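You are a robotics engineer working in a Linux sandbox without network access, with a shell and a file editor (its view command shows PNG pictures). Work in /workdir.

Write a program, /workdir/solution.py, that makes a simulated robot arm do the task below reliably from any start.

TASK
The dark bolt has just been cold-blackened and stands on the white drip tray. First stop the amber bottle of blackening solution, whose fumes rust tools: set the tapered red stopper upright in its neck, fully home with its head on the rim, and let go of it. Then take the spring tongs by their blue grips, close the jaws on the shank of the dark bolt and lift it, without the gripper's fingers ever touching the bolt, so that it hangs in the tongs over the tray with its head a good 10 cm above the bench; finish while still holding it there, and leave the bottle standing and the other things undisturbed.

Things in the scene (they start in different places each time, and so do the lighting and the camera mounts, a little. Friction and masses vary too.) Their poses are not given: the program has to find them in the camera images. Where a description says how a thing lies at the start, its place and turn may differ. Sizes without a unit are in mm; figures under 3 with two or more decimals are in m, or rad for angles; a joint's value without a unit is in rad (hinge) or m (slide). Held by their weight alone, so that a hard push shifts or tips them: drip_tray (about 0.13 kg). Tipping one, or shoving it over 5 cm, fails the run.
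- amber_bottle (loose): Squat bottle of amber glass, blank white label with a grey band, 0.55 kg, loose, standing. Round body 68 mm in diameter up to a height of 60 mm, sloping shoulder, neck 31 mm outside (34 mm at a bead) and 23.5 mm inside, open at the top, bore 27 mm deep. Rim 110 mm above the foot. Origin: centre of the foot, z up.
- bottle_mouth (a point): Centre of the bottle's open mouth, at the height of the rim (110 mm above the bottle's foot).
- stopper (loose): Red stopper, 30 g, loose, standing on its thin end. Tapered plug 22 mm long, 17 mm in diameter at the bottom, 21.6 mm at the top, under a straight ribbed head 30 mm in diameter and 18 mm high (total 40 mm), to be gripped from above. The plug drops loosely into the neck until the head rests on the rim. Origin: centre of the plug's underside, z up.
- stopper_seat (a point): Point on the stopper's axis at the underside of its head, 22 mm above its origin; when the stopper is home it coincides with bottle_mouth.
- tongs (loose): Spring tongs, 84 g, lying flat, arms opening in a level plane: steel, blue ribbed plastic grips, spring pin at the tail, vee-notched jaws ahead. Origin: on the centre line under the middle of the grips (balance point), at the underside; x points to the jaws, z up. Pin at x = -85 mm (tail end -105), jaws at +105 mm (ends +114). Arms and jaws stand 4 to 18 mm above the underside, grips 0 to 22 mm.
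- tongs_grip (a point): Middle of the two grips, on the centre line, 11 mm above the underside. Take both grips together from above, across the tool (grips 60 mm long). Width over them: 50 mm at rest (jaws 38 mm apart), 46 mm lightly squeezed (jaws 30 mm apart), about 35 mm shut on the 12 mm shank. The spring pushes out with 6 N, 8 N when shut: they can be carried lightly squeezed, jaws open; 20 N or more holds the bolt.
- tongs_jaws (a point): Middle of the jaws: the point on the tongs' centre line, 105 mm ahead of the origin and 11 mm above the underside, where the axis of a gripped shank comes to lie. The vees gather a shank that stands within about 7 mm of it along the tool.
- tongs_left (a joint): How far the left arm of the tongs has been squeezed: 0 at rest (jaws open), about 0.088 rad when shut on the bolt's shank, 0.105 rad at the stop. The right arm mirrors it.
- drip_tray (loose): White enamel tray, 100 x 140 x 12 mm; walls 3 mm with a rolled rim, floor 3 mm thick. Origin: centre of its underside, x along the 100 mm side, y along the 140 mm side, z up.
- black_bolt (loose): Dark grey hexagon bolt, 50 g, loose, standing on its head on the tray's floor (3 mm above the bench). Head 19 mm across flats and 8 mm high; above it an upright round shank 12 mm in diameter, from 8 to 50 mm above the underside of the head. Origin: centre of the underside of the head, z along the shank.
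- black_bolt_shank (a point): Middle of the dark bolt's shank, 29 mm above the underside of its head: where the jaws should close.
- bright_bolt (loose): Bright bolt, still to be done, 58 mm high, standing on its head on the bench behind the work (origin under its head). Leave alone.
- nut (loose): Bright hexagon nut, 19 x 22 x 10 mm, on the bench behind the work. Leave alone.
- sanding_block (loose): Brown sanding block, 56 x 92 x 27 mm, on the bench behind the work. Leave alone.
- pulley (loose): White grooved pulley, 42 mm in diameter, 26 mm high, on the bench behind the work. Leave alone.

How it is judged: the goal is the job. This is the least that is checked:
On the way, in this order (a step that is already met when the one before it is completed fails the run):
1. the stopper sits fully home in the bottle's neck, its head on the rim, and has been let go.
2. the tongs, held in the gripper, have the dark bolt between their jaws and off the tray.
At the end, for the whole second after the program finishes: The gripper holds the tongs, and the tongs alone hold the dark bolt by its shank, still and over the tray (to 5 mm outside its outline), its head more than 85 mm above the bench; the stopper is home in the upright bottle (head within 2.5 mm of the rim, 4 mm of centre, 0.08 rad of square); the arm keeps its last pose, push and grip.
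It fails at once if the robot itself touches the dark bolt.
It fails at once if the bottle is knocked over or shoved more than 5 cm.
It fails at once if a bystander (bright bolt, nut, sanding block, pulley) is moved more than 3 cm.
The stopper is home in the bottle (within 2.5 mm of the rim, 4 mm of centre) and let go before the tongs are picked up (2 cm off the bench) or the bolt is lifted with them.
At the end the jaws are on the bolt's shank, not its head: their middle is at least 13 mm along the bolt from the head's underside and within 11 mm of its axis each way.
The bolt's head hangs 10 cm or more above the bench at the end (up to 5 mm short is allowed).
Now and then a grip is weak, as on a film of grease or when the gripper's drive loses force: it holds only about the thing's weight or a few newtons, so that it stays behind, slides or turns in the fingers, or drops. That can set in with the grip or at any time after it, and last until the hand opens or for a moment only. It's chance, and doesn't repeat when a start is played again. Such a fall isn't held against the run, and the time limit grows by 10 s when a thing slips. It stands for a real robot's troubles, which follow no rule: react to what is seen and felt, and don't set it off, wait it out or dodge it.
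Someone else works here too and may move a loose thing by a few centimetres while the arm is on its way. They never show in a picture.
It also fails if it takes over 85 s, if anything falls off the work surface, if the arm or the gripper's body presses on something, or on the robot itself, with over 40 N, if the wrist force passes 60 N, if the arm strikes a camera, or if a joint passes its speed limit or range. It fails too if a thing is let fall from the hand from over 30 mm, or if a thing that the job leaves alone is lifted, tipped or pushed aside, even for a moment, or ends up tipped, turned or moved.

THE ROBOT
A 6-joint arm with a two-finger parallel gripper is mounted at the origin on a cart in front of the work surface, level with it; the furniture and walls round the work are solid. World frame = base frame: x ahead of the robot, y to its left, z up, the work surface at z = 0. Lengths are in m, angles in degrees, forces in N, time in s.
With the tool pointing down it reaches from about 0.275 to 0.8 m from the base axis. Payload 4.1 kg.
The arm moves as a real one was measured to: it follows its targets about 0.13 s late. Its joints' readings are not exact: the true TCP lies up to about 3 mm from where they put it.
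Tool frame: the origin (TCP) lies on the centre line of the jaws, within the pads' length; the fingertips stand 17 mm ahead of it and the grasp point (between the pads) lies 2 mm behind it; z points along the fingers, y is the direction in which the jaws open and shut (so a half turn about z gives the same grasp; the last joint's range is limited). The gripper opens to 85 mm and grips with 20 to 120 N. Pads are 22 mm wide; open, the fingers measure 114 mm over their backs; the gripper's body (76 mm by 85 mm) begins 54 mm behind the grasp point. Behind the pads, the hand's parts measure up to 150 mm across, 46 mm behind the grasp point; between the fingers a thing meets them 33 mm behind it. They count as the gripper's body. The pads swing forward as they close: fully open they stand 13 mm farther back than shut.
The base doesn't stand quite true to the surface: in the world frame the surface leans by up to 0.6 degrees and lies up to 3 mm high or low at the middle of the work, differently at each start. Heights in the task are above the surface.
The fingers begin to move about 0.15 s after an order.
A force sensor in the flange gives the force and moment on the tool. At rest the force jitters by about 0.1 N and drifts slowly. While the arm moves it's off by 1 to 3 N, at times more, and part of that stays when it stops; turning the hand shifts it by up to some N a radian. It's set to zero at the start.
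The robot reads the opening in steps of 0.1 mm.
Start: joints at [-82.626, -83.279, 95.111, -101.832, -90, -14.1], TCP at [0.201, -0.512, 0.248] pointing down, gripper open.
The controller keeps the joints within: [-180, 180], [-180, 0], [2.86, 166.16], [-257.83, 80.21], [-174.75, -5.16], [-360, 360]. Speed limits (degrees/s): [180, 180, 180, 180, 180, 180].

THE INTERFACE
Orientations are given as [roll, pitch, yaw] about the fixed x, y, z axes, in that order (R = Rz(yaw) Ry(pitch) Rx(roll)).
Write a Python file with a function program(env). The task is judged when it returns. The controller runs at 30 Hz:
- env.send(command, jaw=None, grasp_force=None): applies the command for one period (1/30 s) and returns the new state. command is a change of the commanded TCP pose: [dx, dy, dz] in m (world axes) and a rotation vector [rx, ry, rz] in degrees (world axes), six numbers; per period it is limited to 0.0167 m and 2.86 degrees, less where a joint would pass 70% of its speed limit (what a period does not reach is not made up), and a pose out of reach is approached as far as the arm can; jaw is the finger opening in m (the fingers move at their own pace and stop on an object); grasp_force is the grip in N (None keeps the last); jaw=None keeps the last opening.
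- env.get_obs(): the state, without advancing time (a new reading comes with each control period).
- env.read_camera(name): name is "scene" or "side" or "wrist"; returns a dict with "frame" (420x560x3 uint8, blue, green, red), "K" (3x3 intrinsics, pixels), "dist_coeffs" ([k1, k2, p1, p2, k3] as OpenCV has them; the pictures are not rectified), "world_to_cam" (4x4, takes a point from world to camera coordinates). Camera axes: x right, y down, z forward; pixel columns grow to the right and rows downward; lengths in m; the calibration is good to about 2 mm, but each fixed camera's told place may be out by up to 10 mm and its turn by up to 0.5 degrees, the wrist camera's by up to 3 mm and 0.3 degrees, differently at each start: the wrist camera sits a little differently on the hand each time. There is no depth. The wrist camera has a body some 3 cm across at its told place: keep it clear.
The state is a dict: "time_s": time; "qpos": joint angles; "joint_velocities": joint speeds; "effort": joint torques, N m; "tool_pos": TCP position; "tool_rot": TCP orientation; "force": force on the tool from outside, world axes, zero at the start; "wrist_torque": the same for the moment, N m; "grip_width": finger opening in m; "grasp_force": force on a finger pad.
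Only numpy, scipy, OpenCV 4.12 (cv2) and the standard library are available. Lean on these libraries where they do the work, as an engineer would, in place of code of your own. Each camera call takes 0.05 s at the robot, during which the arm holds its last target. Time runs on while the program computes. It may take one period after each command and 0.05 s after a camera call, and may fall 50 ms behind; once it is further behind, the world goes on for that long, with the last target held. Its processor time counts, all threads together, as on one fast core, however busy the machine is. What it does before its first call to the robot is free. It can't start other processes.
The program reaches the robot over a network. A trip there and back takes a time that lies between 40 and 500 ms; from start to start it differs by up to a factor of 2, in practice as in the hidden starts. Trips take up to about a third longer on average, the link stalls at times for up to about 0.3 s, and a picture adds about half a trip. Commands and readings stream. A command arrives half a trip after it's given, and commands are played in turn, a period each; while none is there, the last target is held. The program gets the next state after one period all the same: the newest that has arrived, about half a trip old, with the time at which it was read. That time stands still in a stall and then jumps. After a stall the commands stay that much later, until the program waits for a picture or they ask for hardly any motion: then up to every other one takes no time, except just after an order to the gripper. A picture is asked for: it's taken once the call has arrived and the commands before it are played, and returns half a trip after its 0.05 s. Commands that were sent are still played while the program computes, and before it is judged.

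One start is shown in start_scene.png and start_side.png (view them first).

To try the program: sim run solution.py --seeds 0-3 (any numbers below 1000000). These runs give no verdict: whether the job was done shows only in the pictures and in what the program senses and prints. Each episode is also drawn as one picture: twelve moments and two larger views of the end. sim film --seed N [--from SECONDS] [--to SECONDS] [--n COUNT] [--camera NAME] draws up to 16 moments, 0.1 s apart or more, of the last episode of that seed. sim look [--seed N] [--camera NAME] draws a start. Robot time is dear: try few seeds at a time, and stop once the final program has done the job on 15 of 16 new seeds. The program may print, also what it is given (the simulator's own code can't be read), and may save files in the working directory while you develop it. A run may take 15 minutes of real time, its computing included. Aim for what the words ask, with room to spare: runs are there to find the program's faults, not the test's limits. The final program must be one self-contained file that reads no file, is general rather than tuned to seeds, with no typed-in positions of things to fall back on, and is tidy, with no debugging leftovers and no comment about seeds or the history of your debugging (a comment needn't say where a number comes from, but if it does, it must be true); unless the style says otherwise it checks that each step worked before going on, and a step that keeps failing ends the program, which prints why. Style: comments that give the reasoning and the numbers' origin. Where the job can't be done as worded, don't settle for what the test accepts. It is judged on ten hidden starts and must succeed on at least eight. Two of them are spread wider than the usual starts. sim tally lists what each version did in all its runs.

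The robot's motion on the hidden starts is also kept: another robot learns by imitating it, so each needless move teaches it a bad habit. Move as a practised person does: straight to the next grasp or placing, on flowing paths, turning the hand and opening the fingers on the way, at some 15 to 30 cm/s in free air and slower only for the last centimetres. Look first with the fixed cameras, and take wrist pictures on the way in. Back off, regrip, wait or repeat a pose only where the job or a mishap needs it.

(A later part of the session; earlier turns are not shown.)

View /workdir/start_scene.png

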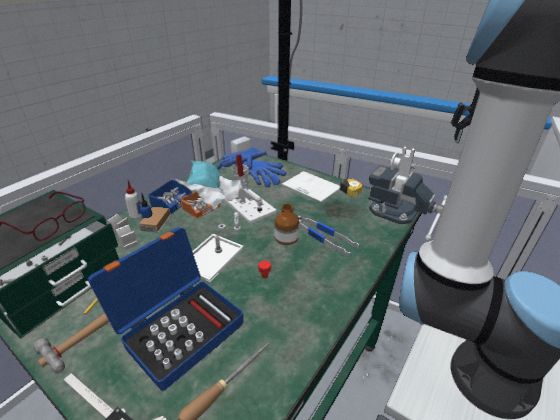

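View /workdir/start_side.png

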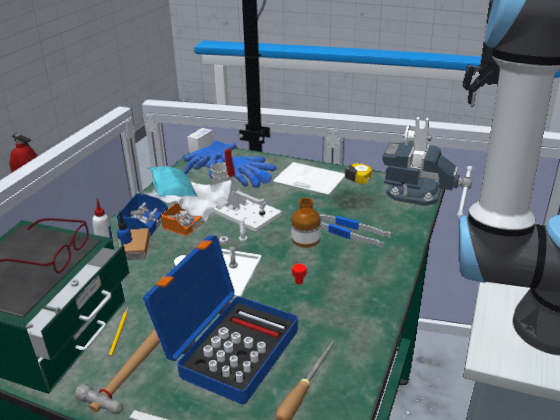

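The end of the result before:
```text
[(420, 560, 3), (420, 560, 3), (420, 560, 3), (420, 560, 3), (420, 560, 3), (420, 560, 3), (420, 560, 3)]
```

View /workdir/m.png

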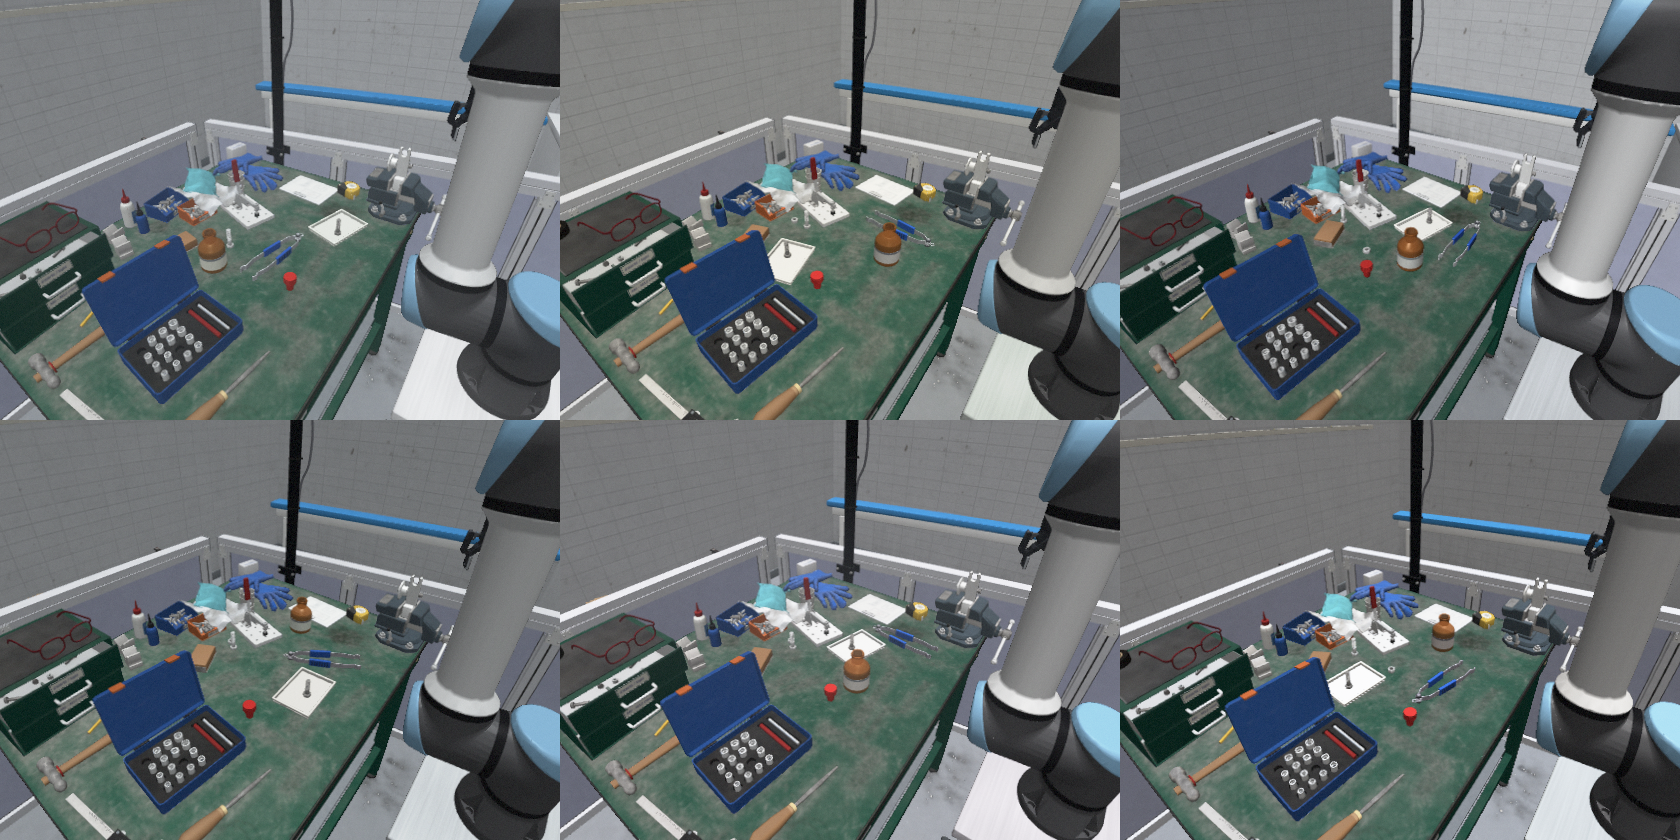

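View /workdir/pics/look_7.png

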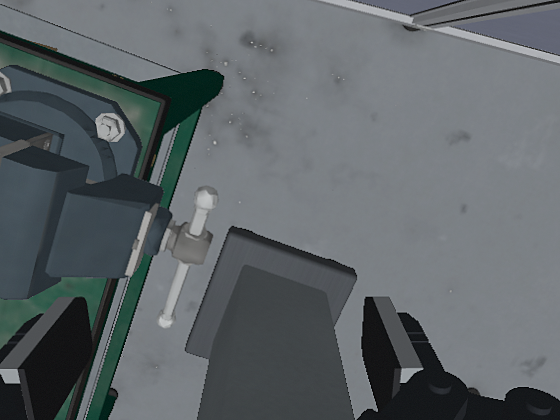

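```bash
cd /workdir; mkdir -p d; cat > probe.py <<'E'
import numpy as np, pickle, time
def program(env):
    o=env.get_obs(); print(o)
    out={'obs':o}
    for n in ('scene','side','wrist'):
        c=env.read_camera(n); out[n]=c
        print(n,env.get_obs()['time_s'],c.keys(),c['K'],c['dist_coeffs'],np.linalg.inv(c['world_to_cam']).round(4),sep='\n')
    pickle.dump(out,open('d/p0.pkl','wb'))
E
sim run probe.py --seeds 0
```

```text
seed 0: ran (2.7 s)
  peaks (forces smoothed over 0.04 s; joint_speed as a share of its limit): {'wrist_N': 0.02, 'joint_speed': 0.0}
  printed:
    {'time_s': 0.0, 'qpos': array([ -82.62624364,  -83.27941552,   95.11145236, -101.83155975,
            -90.00021046,  -14.1009497 ]), 'joint_velocities': array([ 0.10688633, -0.03964408, -0.1812709 , -0.06761806, -0.13059086,
           -0.0018836 ]), 'effort': array([-9.60894135e-02, -2.77893991e+01, -2.27157589e+01, -2.52753437e+00,
            2.49514828e-04,  1.46321585e-03]), 'tool_pos': array([ 0.20134891, -0.51179685,  0.24830186]), 'tool_rot': array([ 1.79999912e+02,  5.13988903e-04, -6.85252939e+01]), 'force': array([0., 0., 0.]), 'wrist_torque': array([-4.54392508e-05, -6.39344776e-04,  3.86746304e-04]), 'grasp_force': 0.0, 'grip_width': 0.085396}
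    scene
    0.325
    dict_keys(['frame', 'K', 'dist_coeffs', 'world_to_cam'])
    [[342.45780149   0.         275.89656246]
     [  0.         342.45780149 213.69734973]
     [  0.           0.           1.        ]]
    [-0.05011474  0.          0.          0.          0.        ]
    [[-0.8283 -0.3052  0.4699  0.1413]
     [-0.5598  0.4872 -0.6703  0.49  ]
     [-0.0243 -0.8182 -0.5744  0.6181]
     [ 0.      0.      0.      1.    ]]
    side
    0.7833
    dict_keys(['frame', 'K', 'dist_coeffs', 'world_to_cam'])
    [[585.76961004   0.         279.03248659]
     [  0.         585.76961004 206.14124875]
     [  0.           0.           1.        ]]
    [-0.10388699  0.          0.          0.          0.        ]
    [[-0.9299 -0.1786  0.3214  0.1595]
     [-0.3675  0.4808 -0.7961  0.9401]
     [-0.0124 -0.8585 -0.5127  0.7706]
     [ 0.      0.      0.      1.    ]]
    wrist
    1.2667
    dict_keys(['frame', 'K', 'dist_coeffs', 'world_to_cam'])
    [[470.58911911   0.         274.88056492]
     [  0.         470.58911911 203.13681355]
     [  0.           0.           1.        ]]
    [-0.02110916  0.          0.          0.          0.        ]
    [[-9.305e-01 -3.485e-01 -1.128e-01  2.149e-01]
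     [-3.663e-01  8.855e-01  2.858e-01 -5.918e-01]
     [ 3.000e-04  3.073e-01 -9.516e-01  3.734e-01]
     [ 0.000e+00  0.000e+00  0.000e+00  1.000e+00]]
1 run
```

```bash
cd /workdir; cat > t1.py <<'E'
import pickle,cv2,numpy as np
d=pickle.load(open('d/p0.pkl','rb'))
def proj(c,P):
    T=c['world_to_cam']; return cv2.projectPoints(P.reshape(-1,3),cv2.Rodrigues(T[:3,:3])[0],T[:3,3],c['K'],c['dist_coeffs'])[0].reshape(P.shape[:-1]+(2,))
xs=np.arange(1.1,0.15,-.0015); ys=np.arange(.6,-.7,-.0015)
X,Y=np.meshgrid(xs,ys,indexing='ij'); P=np.dstack([X,Y,0*X])
o=[]
for n in('scene','side'):
    uv=proj(d[n],P).astype(np.float32); im=cv2.remap(d[n]['frame'],uv,None,cv2.INTER_CUBIC)
    for x in np.arange(.2,1.1,.1):
        r=int((1.1-x)/.0015); cv2.line(im,(0,r),(900,r),(0,255,255),1); cv2.putText(im,'%.1f'%x,(0,r),0,.5,(0,0,255))
    for y in np.arange(-.6,.6,.1):
        r=int((.6-y)/.0015); cv2.line(im,(r,0),(r,900),(0,255,255),1); cv2.putText(im,'%.1f'%y,(r,12),0,.5,(0,0,255))
    o.append(im)
cv2.imwrite('m.png',np.hstack(o))
cv2.imwrite('m2.png',np.hstack([cv2.resize(d[n]['frame'][140:320,150:420],None,fx=3.4,fy=3.4,interpolation=cv2.INTER_CUBIC) for n in('scene','side')]))
E
python3 t1.py
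```

View /workdir/m.png

View /workdir/m2.png

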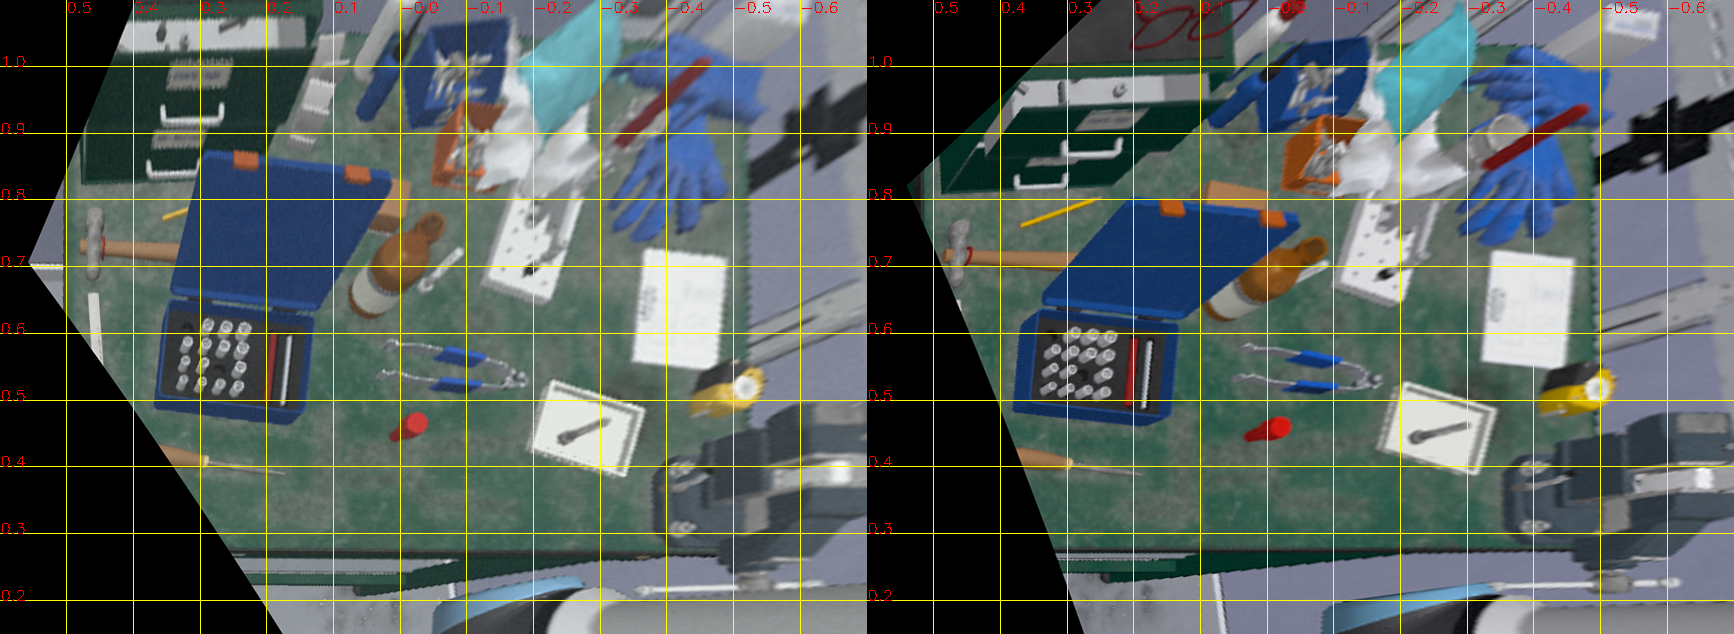

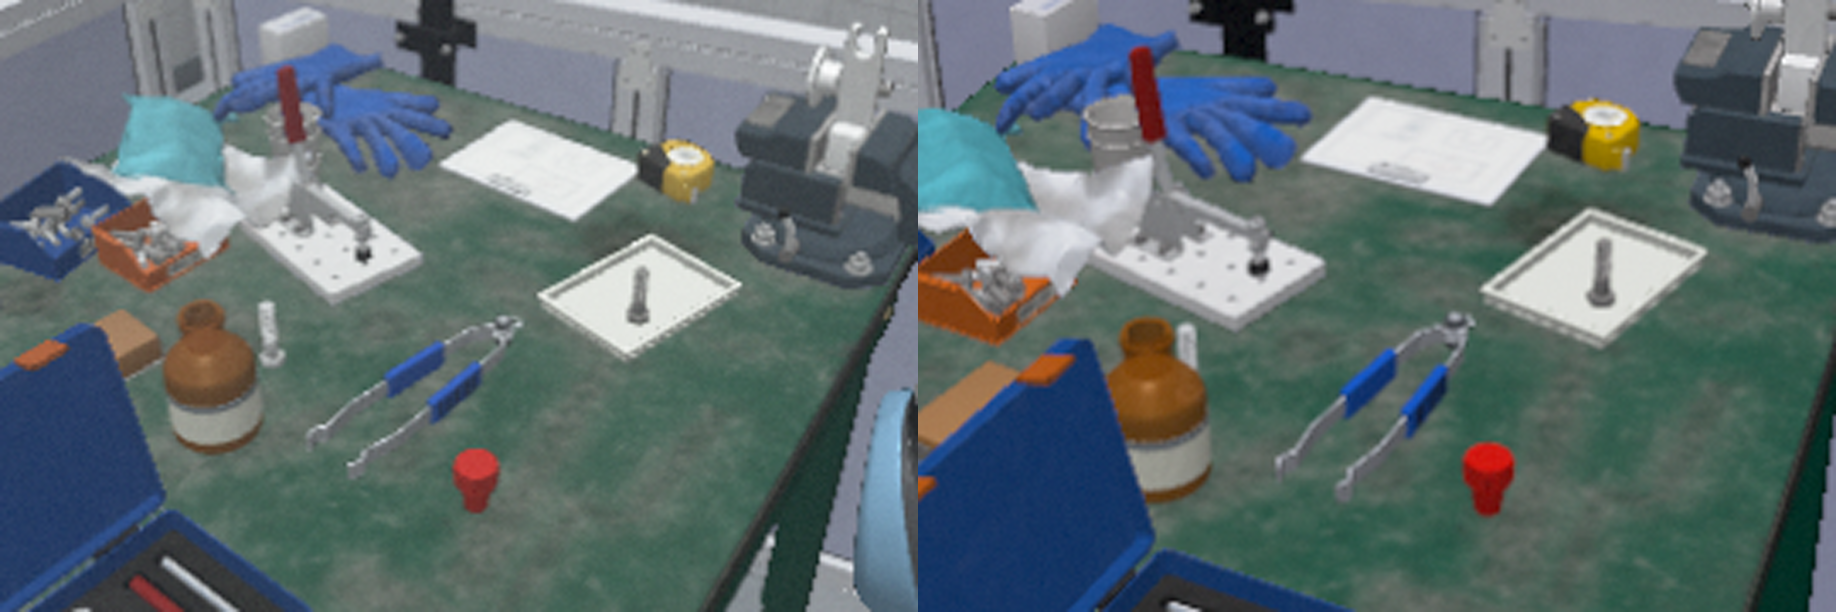

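```bash
cd /workdir; cat > probe.py <<'E'
import numpy as np, pickle, time
def program(env):
    o=env.get_obs(); pos=o['tool_pos'].copy(); yaw=[o['tool_rot'][2]]
    out=[];log=[]
    def go(p,y=None,jaw=None,v=.25,f=None):
        p=np.array(p,float); d=p-pos; dy=0 if y is None else y-yaw[0]
        n=int(30*max(1.5*np.linalg.norm(d)/v,1.5*abs(dy)/70,.4))
        s=np.linspace(0,1,n+1); s=s*s*(3-2*s)
        for k in np.diff(s):
            pos[:]+=d*k
            o=env.send([*(d*k),0,0,dy*k],jaw=jaw,grasp_force=f); log.append((pos.copy(),o))
        yaw[0]+=dy
    def wait(n,jaw=None,f=None):
        for i in range(n): log.append((pos.copy(),env.send([0]*6,jaw=jaw,grasp_force=f)))
    def pic(tag,n='wrist'):
        c=env.read_camera(n); o=env.get_obs(); out.append((tag,c,o,pos.copy(),yaw[0]))
        print(tag,round(o['time_s'],2),((o['tool_pos']-pos)*1e3).round(2),o['tool_rot'].round(2),o['force'].round(2),o['grip_width'])
    go([.42,-.15,.33],0); pic('over')
    go([.45,0,.16]); pic('st1'); wait(10); pic('st1b')
    go([.45,0,.09]); pic('st2')
    go([.45,0,.2]);go([.65,.04,.22]);pic('b1')
    go([.65,.04,.17]);pic('b2')
    go([.545,-.085,.2],85);pic('t1')
    go([.545,-.085,.09],85);pic('t2')
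    go([.545,-.085,.17],85);go([.455,-.2,.17],-90);pic('tr1')
    go([.455,-.2,.10],-90);pic('tr2')
    wait(25,0.046);pic('j46');wait(25,0.030);pic('j30')
    pickle.dump((out,log),open('d/p1.pkl','wb'))
E
sim run probe.py --seeds 0
python3 -c "
import pickle,cv2,numpy as np
out,log=pickle.load(open('d/p1.pkl','rb'))
ims=[c['frame'] for t,c,*_ in out]
cv2.imwrite('m.png',np.vstack([np.hstack(ims[i:i+3]) for i in (0,3,6,9)]))
"
```

View /workdir/m.png

```text
seed 0: ran (22.71 s)
  peaks (forces smoothed over 0.04 s; joint_speed as a share of its limit): {'wrist_N': 1.64, 'joint_speed': 0.45}
  printed:
    over 2.92 [-0.07 -0.12 -0.03] [ 1.8e+02 -0.0e+00 -3.0e-02] [-6.15 -2.67 -0.46] 0.085396
    st1 4.76 [-0.08 -0.19  0.21] [-1.8e+02  1.0e-02  1.0e-02] [-6.35 -2.81 -0.41] 0.085396
    st1b 5.58 [-0. -0.  0.] [180.  -0.  -0.] [-6.43 -2.69 -0.68] 0.085396
    st2 6.46 [-0.12  0.02  0.76] [-1.7999e+02  4.0000e-02 -0.0000e+00] [-6.57 -2.56 -0.31] 0.085396
    b1 8.77 [-0.37 -0.08 -0.15] [-1.8e+02  1.0e-02  0.0e+00] [-6.02 -2.42 -0.71] 0.085396
    b2 9.66 [-0.07 -0.    0.39] [-1.8e+02  3.0e-02 -0.0e+00] [-6.42 -3.5   0.23] 0.085396
    t1 11.93 [ 0.11  0.09 -0.  ] [180.     0.    84.89] [-3.48 -9.93 -0.43] 0.085396
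    t2 13.04 [-0.12  0.03  0.56] [-1.7996e+02 -1.0000e-02  8.5000e+01] [ -4.43 -10.35   0.33] 0.085396
    tr1 17.77 [0.02 0.02 0.  ] [180.    -0.   -89.94] [ 0.97  0.09 -0.77] 0.085396
    tr2 18.66 [-0.1   0.06  0.74] [ 1.7996e+02  3.0000e-02 -9.0000e+01] [ 1.7  -0.17 -1.21] 0.085396
    j46 19.96 [-0. -0.  0.] [180.   0. -90.] [ 1.55 -0.23 -0.03] 0.046028
    j30 21.27 [-0. -0.  0.] [180.   0. -90.] [ 1.68 -0.16 -0.15] 0.030043999999999998
seed 0 drawn, picture: /workdir/pics/film_2_0.png
1 run
```

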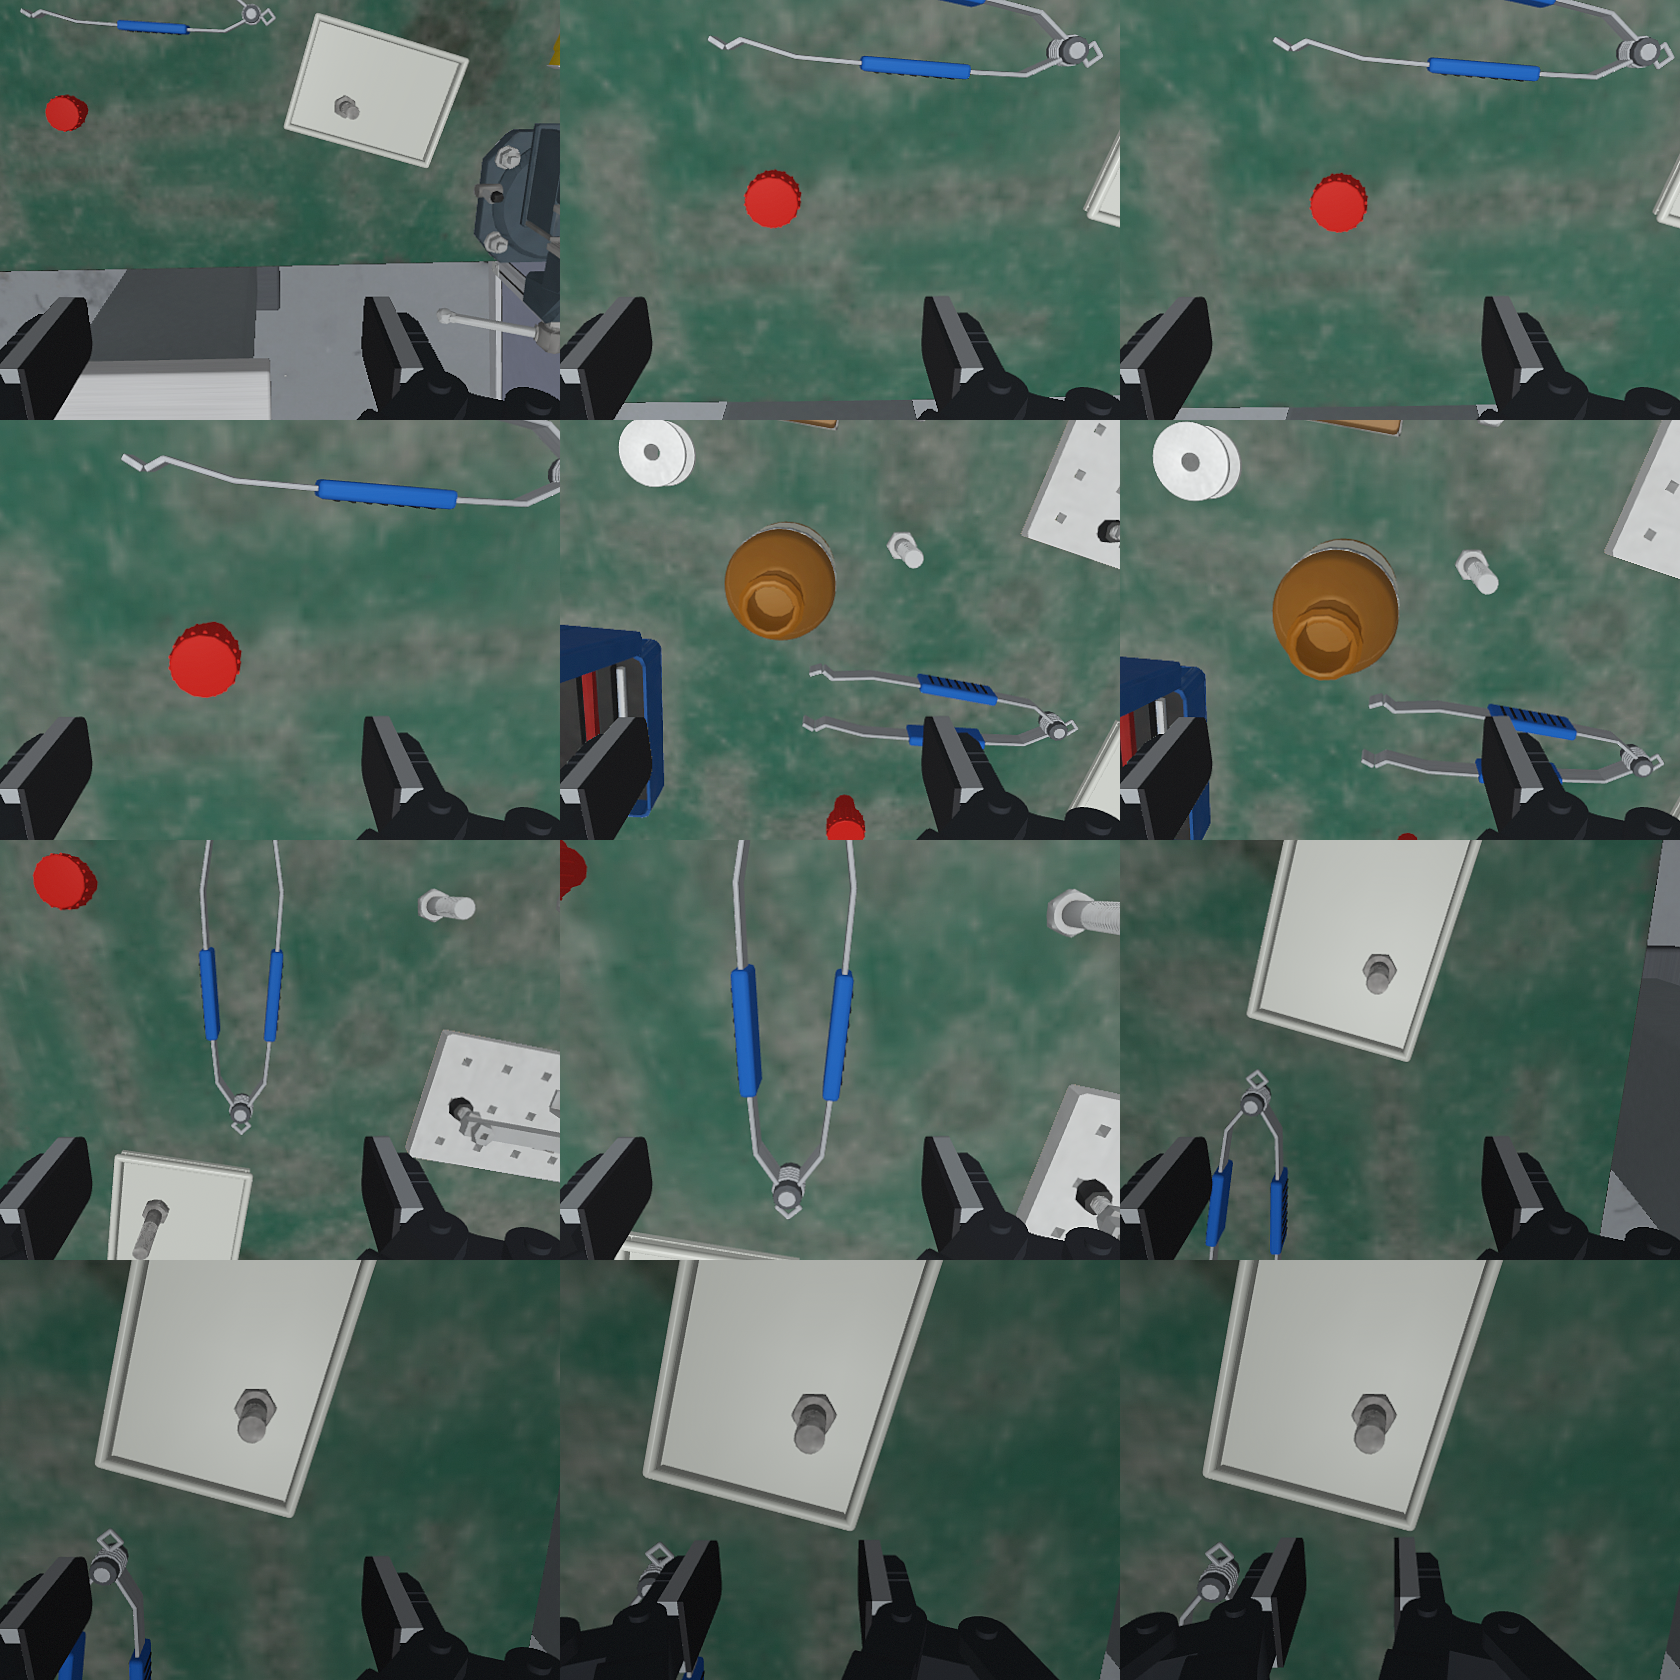

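```bash
cd /workdir; cat > t2.py <<'E'
import pickle,cv2,numpy as np
from scipy.spatial.transform import Rotation as Ro
out,log=pickle.load(open('d/p1.pkl','rb'))
D={t:(c,o,p,y) for t,c,o,p,y in out}
np.set_printoptions(suppress=True,precision=4)
for t,(c,o,p,y) in D.items():
    T=np.eye(4);T[:3,:3]=Ro.from_euler('xyz',[180,0,y],degrees=True).as_matrix();T[:3,3]=p
    X=np.linalg.inv(T)@np.linalg.inv(c['world_to_cam']); print(t,X[:3,3]*1e3,Ro.from_matrix(X[:3,:3]).as_euler('xyz',degrees=True))
def proj(c,P):
    T=c['world_to_cam']; return cv2.projectPoints(P.reshape(-1,3),cv2.Rodrigues(T[:3,:3])[0],T[:3,3],c['K'],c['dist_coeffs'])[0].reshape(P.shape[:-1]+(2,))
def crop(t,x,y,r=80): return cv2.resize(D[t][0]['frame'][y-r:y+r,x-r:x+r],(560,560),interpolation=cv2.INTER_CUBIC)
a=np.hstack([crop('st2',205,240,50),crop('b2',215,190),crop('tr2',255,155,50)])
rows=[a]
for t in ('st1','t2'):
    X,Y=np.meshgrid(np.arange(.59,.50,-.00015),np.arange(.04,-.22,-.00015)[:1680],indexing='ij')
    rows.append(cv2.remap(D[t][0]['frame'],proj(D[t][0],np.dstack([X,Y,0*X+.022])).astype(np.float32),None,cv2.INTER_CUBIC))
cv2.imwrite('m.png',np.vstack(rows))
for t in('st1','st1b','st2','over'):
    c=D[t][0];f=c['frame'].astype(int);m=(f[...,2]>170)&(f[...,1]<80); v,u=np.nonzero(m)
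    d=cv2.undistortPoints(np.c_[u,v].astype(float)[:,None],c['K'],c['dist_coeffs'])[:,0]
    W=np.linalg.inv(c['world_to_cam']); r=np.c_[d,np.ones(len(d))]@W[:3,:3].T
    P=W[:3,3]+r*((.04-W[2,3])/r[:,2])[:,None]; print(t,(P.max(0)+P.min(0))*500,np.ptp(P,axis=0)*1e3)
for p,o in log[-52:-20]: print(round(o['time_s'],3),o['grip_width'],o['grasp_force'])
E
python3 t2.py
```

View /workdir/m.png

```text
over [  77.5475   20.2825 -124.4757] [-17.888    0.0179  90.5301]
st1 [  78.6443   20.6266 -129.4403] [-17.9251   0.0035  89.9709]
st1b [  79.421    16.6794 -125.0908] [-17.8939   0.0168  89.9871]
st2 [  79.6503   16.7558 -140.7274] [-17.9179   0.0093  89.9876]
b1 [  72.713    18.0944 -124.3425] [-17.8958   0.0147  89.9823]
b2 [  79.4953   16.692  -136.2586] [-17.9172   0.0133  89.9872]
t1 [  81.051    20.0775 -124.6662] [-17.8973   0.0219  91.3712]
t2 [  79.3738   16.76   -136.6173] [-17.8747  -0.0422  89.9887]
tr1 [  79.1861   15.3833 -125.0916] [-17.8935   0.017   89.302 ]
tr2 [  79.561    16.5157 -140.7796] [-17.912    0.0388  89.9876]
j46 [  79.4233   16.6757 -125.09  ] [-17.8939   0.0168  89.9871]
j30 [  79.4233   16.6758 -125.09  ] [-17.8939   0.0168  89.987 ]
st1 [449.1993  14.628   40.    ] [30.9458 30.7762  0.    ]
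st1b [448.9211  14.4479  40.    ] [31.1573 30.8441  0.    ]
st2 [448.7716  14.3572  40.    ] [31.3282 30.9306  0.    ]
over [447.8877  15.9773  40.    ] [30.4491 29.8201  0.    ]
18.15 0.085396 0.0
18.183 0.085396 0.0
18.683 0.085396 0.0
18.717 0.085396 0.0
18.758 0.085396 0.0
18.792 0.085396 0.0
18.817 0.085396 0.0
18.858 0.085396 0.0
18.892 0.085396 0.0
18.917 0.085396 0.0
18.958 0.085396 0.0
18.992 0.085396 0.0
19.025 0.085396 0.0
19.05 0.085396 0.0
19.083 0.085396 0.0
19.125 0.081992 0.0
19.158 0.07769999999999999 0.0
19.192 0.07325999999999999 0.0
19.225 0.068672 0.0
19.25 0.06512 0.0
19.283 0.060236 0.0
19.317 0.055352 0.0
19.358 0.049136 0.0
19.392 0.046324 0.0
19.425 0.046028 0.0
19.458 0.046028 0.0
19.483 0.046028 0.0
19.992 0.046028 0.0
20.033 0.046028 0.0
20.058 0.046028 0.0
20.1 0.046028 0.0
20.133 0.046028 0.0
```

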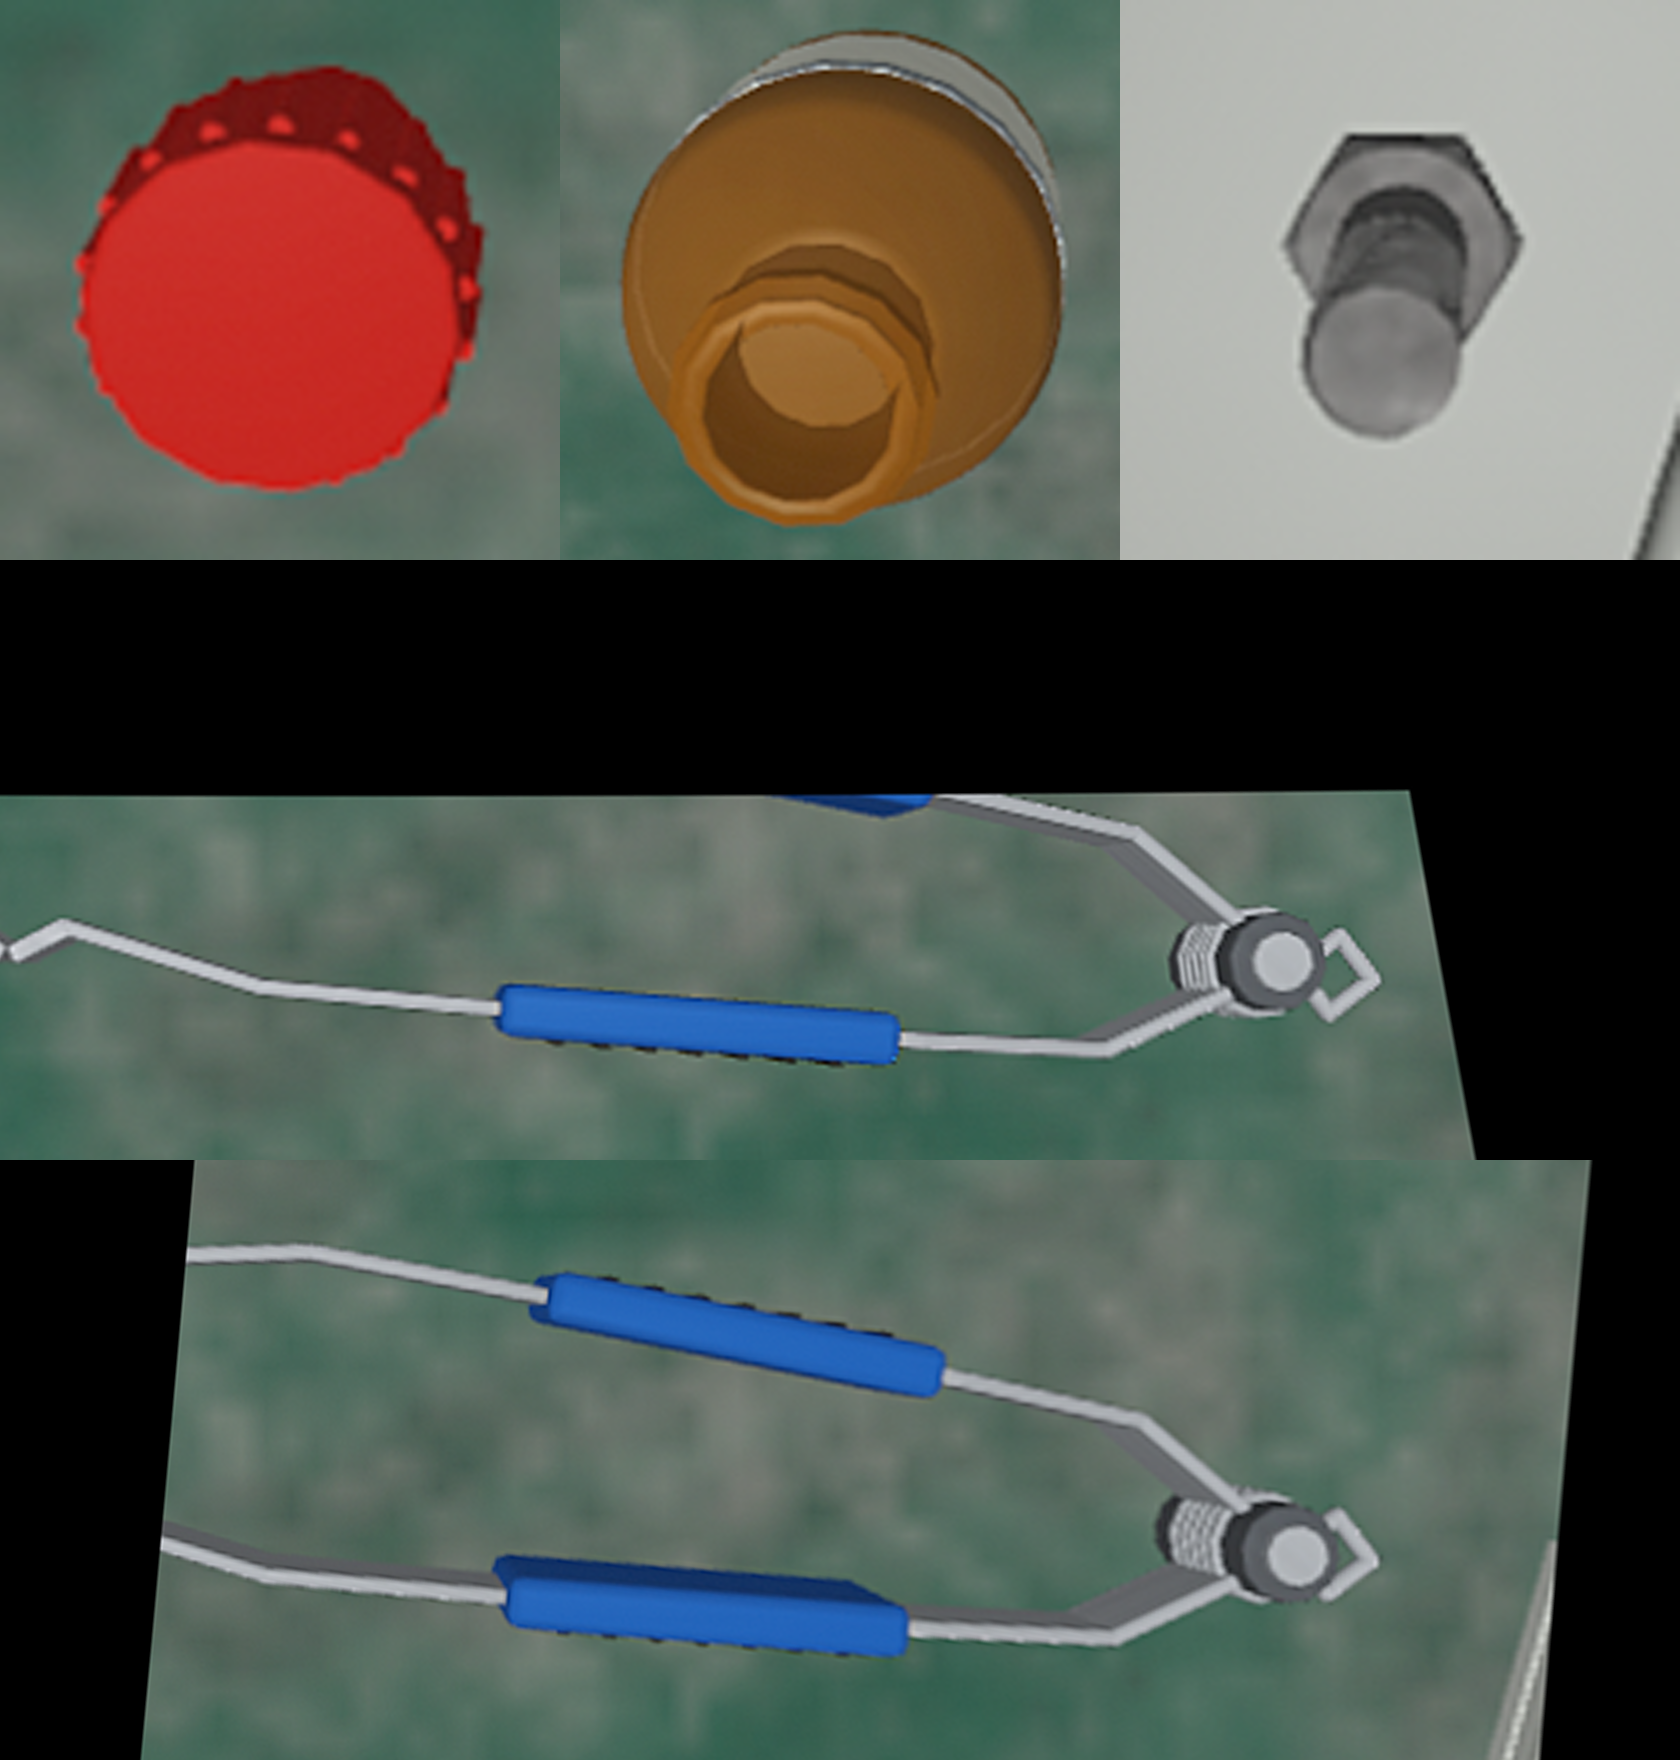

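```bash
cd /workdir; mkdir -p L; time (for s in $(seq 0 47); do for c in scene side; do f=$(sim look --seed $s --camera $c | sed 's/picture: //'); mv $f L/${c}_$s.png; done; done)
cat > reg.py <<'E'
import pickle,cv2,numpy as np,glob
d=pickle.load(open('d/p0.pkl','rb'))
sift=cv2.SIFT_create(contrastThreshold=.01); out={}
for n in('scene','side'):
    c=d[n]; up=lambda f:cv2.resize(f,None,fx=2,fy=2,interpolation=cv2.INTER_CUBIC)
    m=np.zeros((840,1120),np.uint8); m[280:,:800]=255
    k0,d0=sift.detectAndCompute(up(c['frame']),m)
    for f in glob.glob(f'L/{n}_*.png'):
        s=int(f.split('_')[1][:-4]); im=cv2.imread(f)
        k,dd=sift.detectAndCompute(up(im),None)
        ms=[a for a,b in cv2.BFMatcher().knnMatch(d0,dd,2) if a.distance<.75*b.distance]
        p0=np.float32([k0[a.queryIdx].pt for a in ms])/2;p=np.float32([k[a.trainIdx].pt for a in ms])/2
        H,inl=cv2.findHomography(p,p0,cv2.RANSAC,1.5)
        out.setdefault(s,{})[n]=dict(c,frame=cv2.warpPerspective(im,H,(560,420),flags=cv2.INTER_LANCZOS4))
pickle.dump(out,open('d/looks.pkl','wb'))
for j in range(2):
  ims=[cv2.resize(out[s]['scene']['frame'][160:320,160:410],None,fx=1.6,fy=1.6,interpolation=cv2.INTER_CUBIC) for s in range(24*j,24*j+24)]
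  for i,im in enumerate(ims): cv2.putText(im,str(i+24*j),(350,240),0,.8,(0,255,255),2)
  cv2.imwrite(f'm{j}.png',np.vstack([np.hstack(ims[i:i+4]) for i in range(0,24,4)]))
E
python3 reg.py
```

View /workdir/m0.png

View /workdir/m1.png

```text

real	3m27.569s
user	0m4.061s
sys	0m1.051s
```

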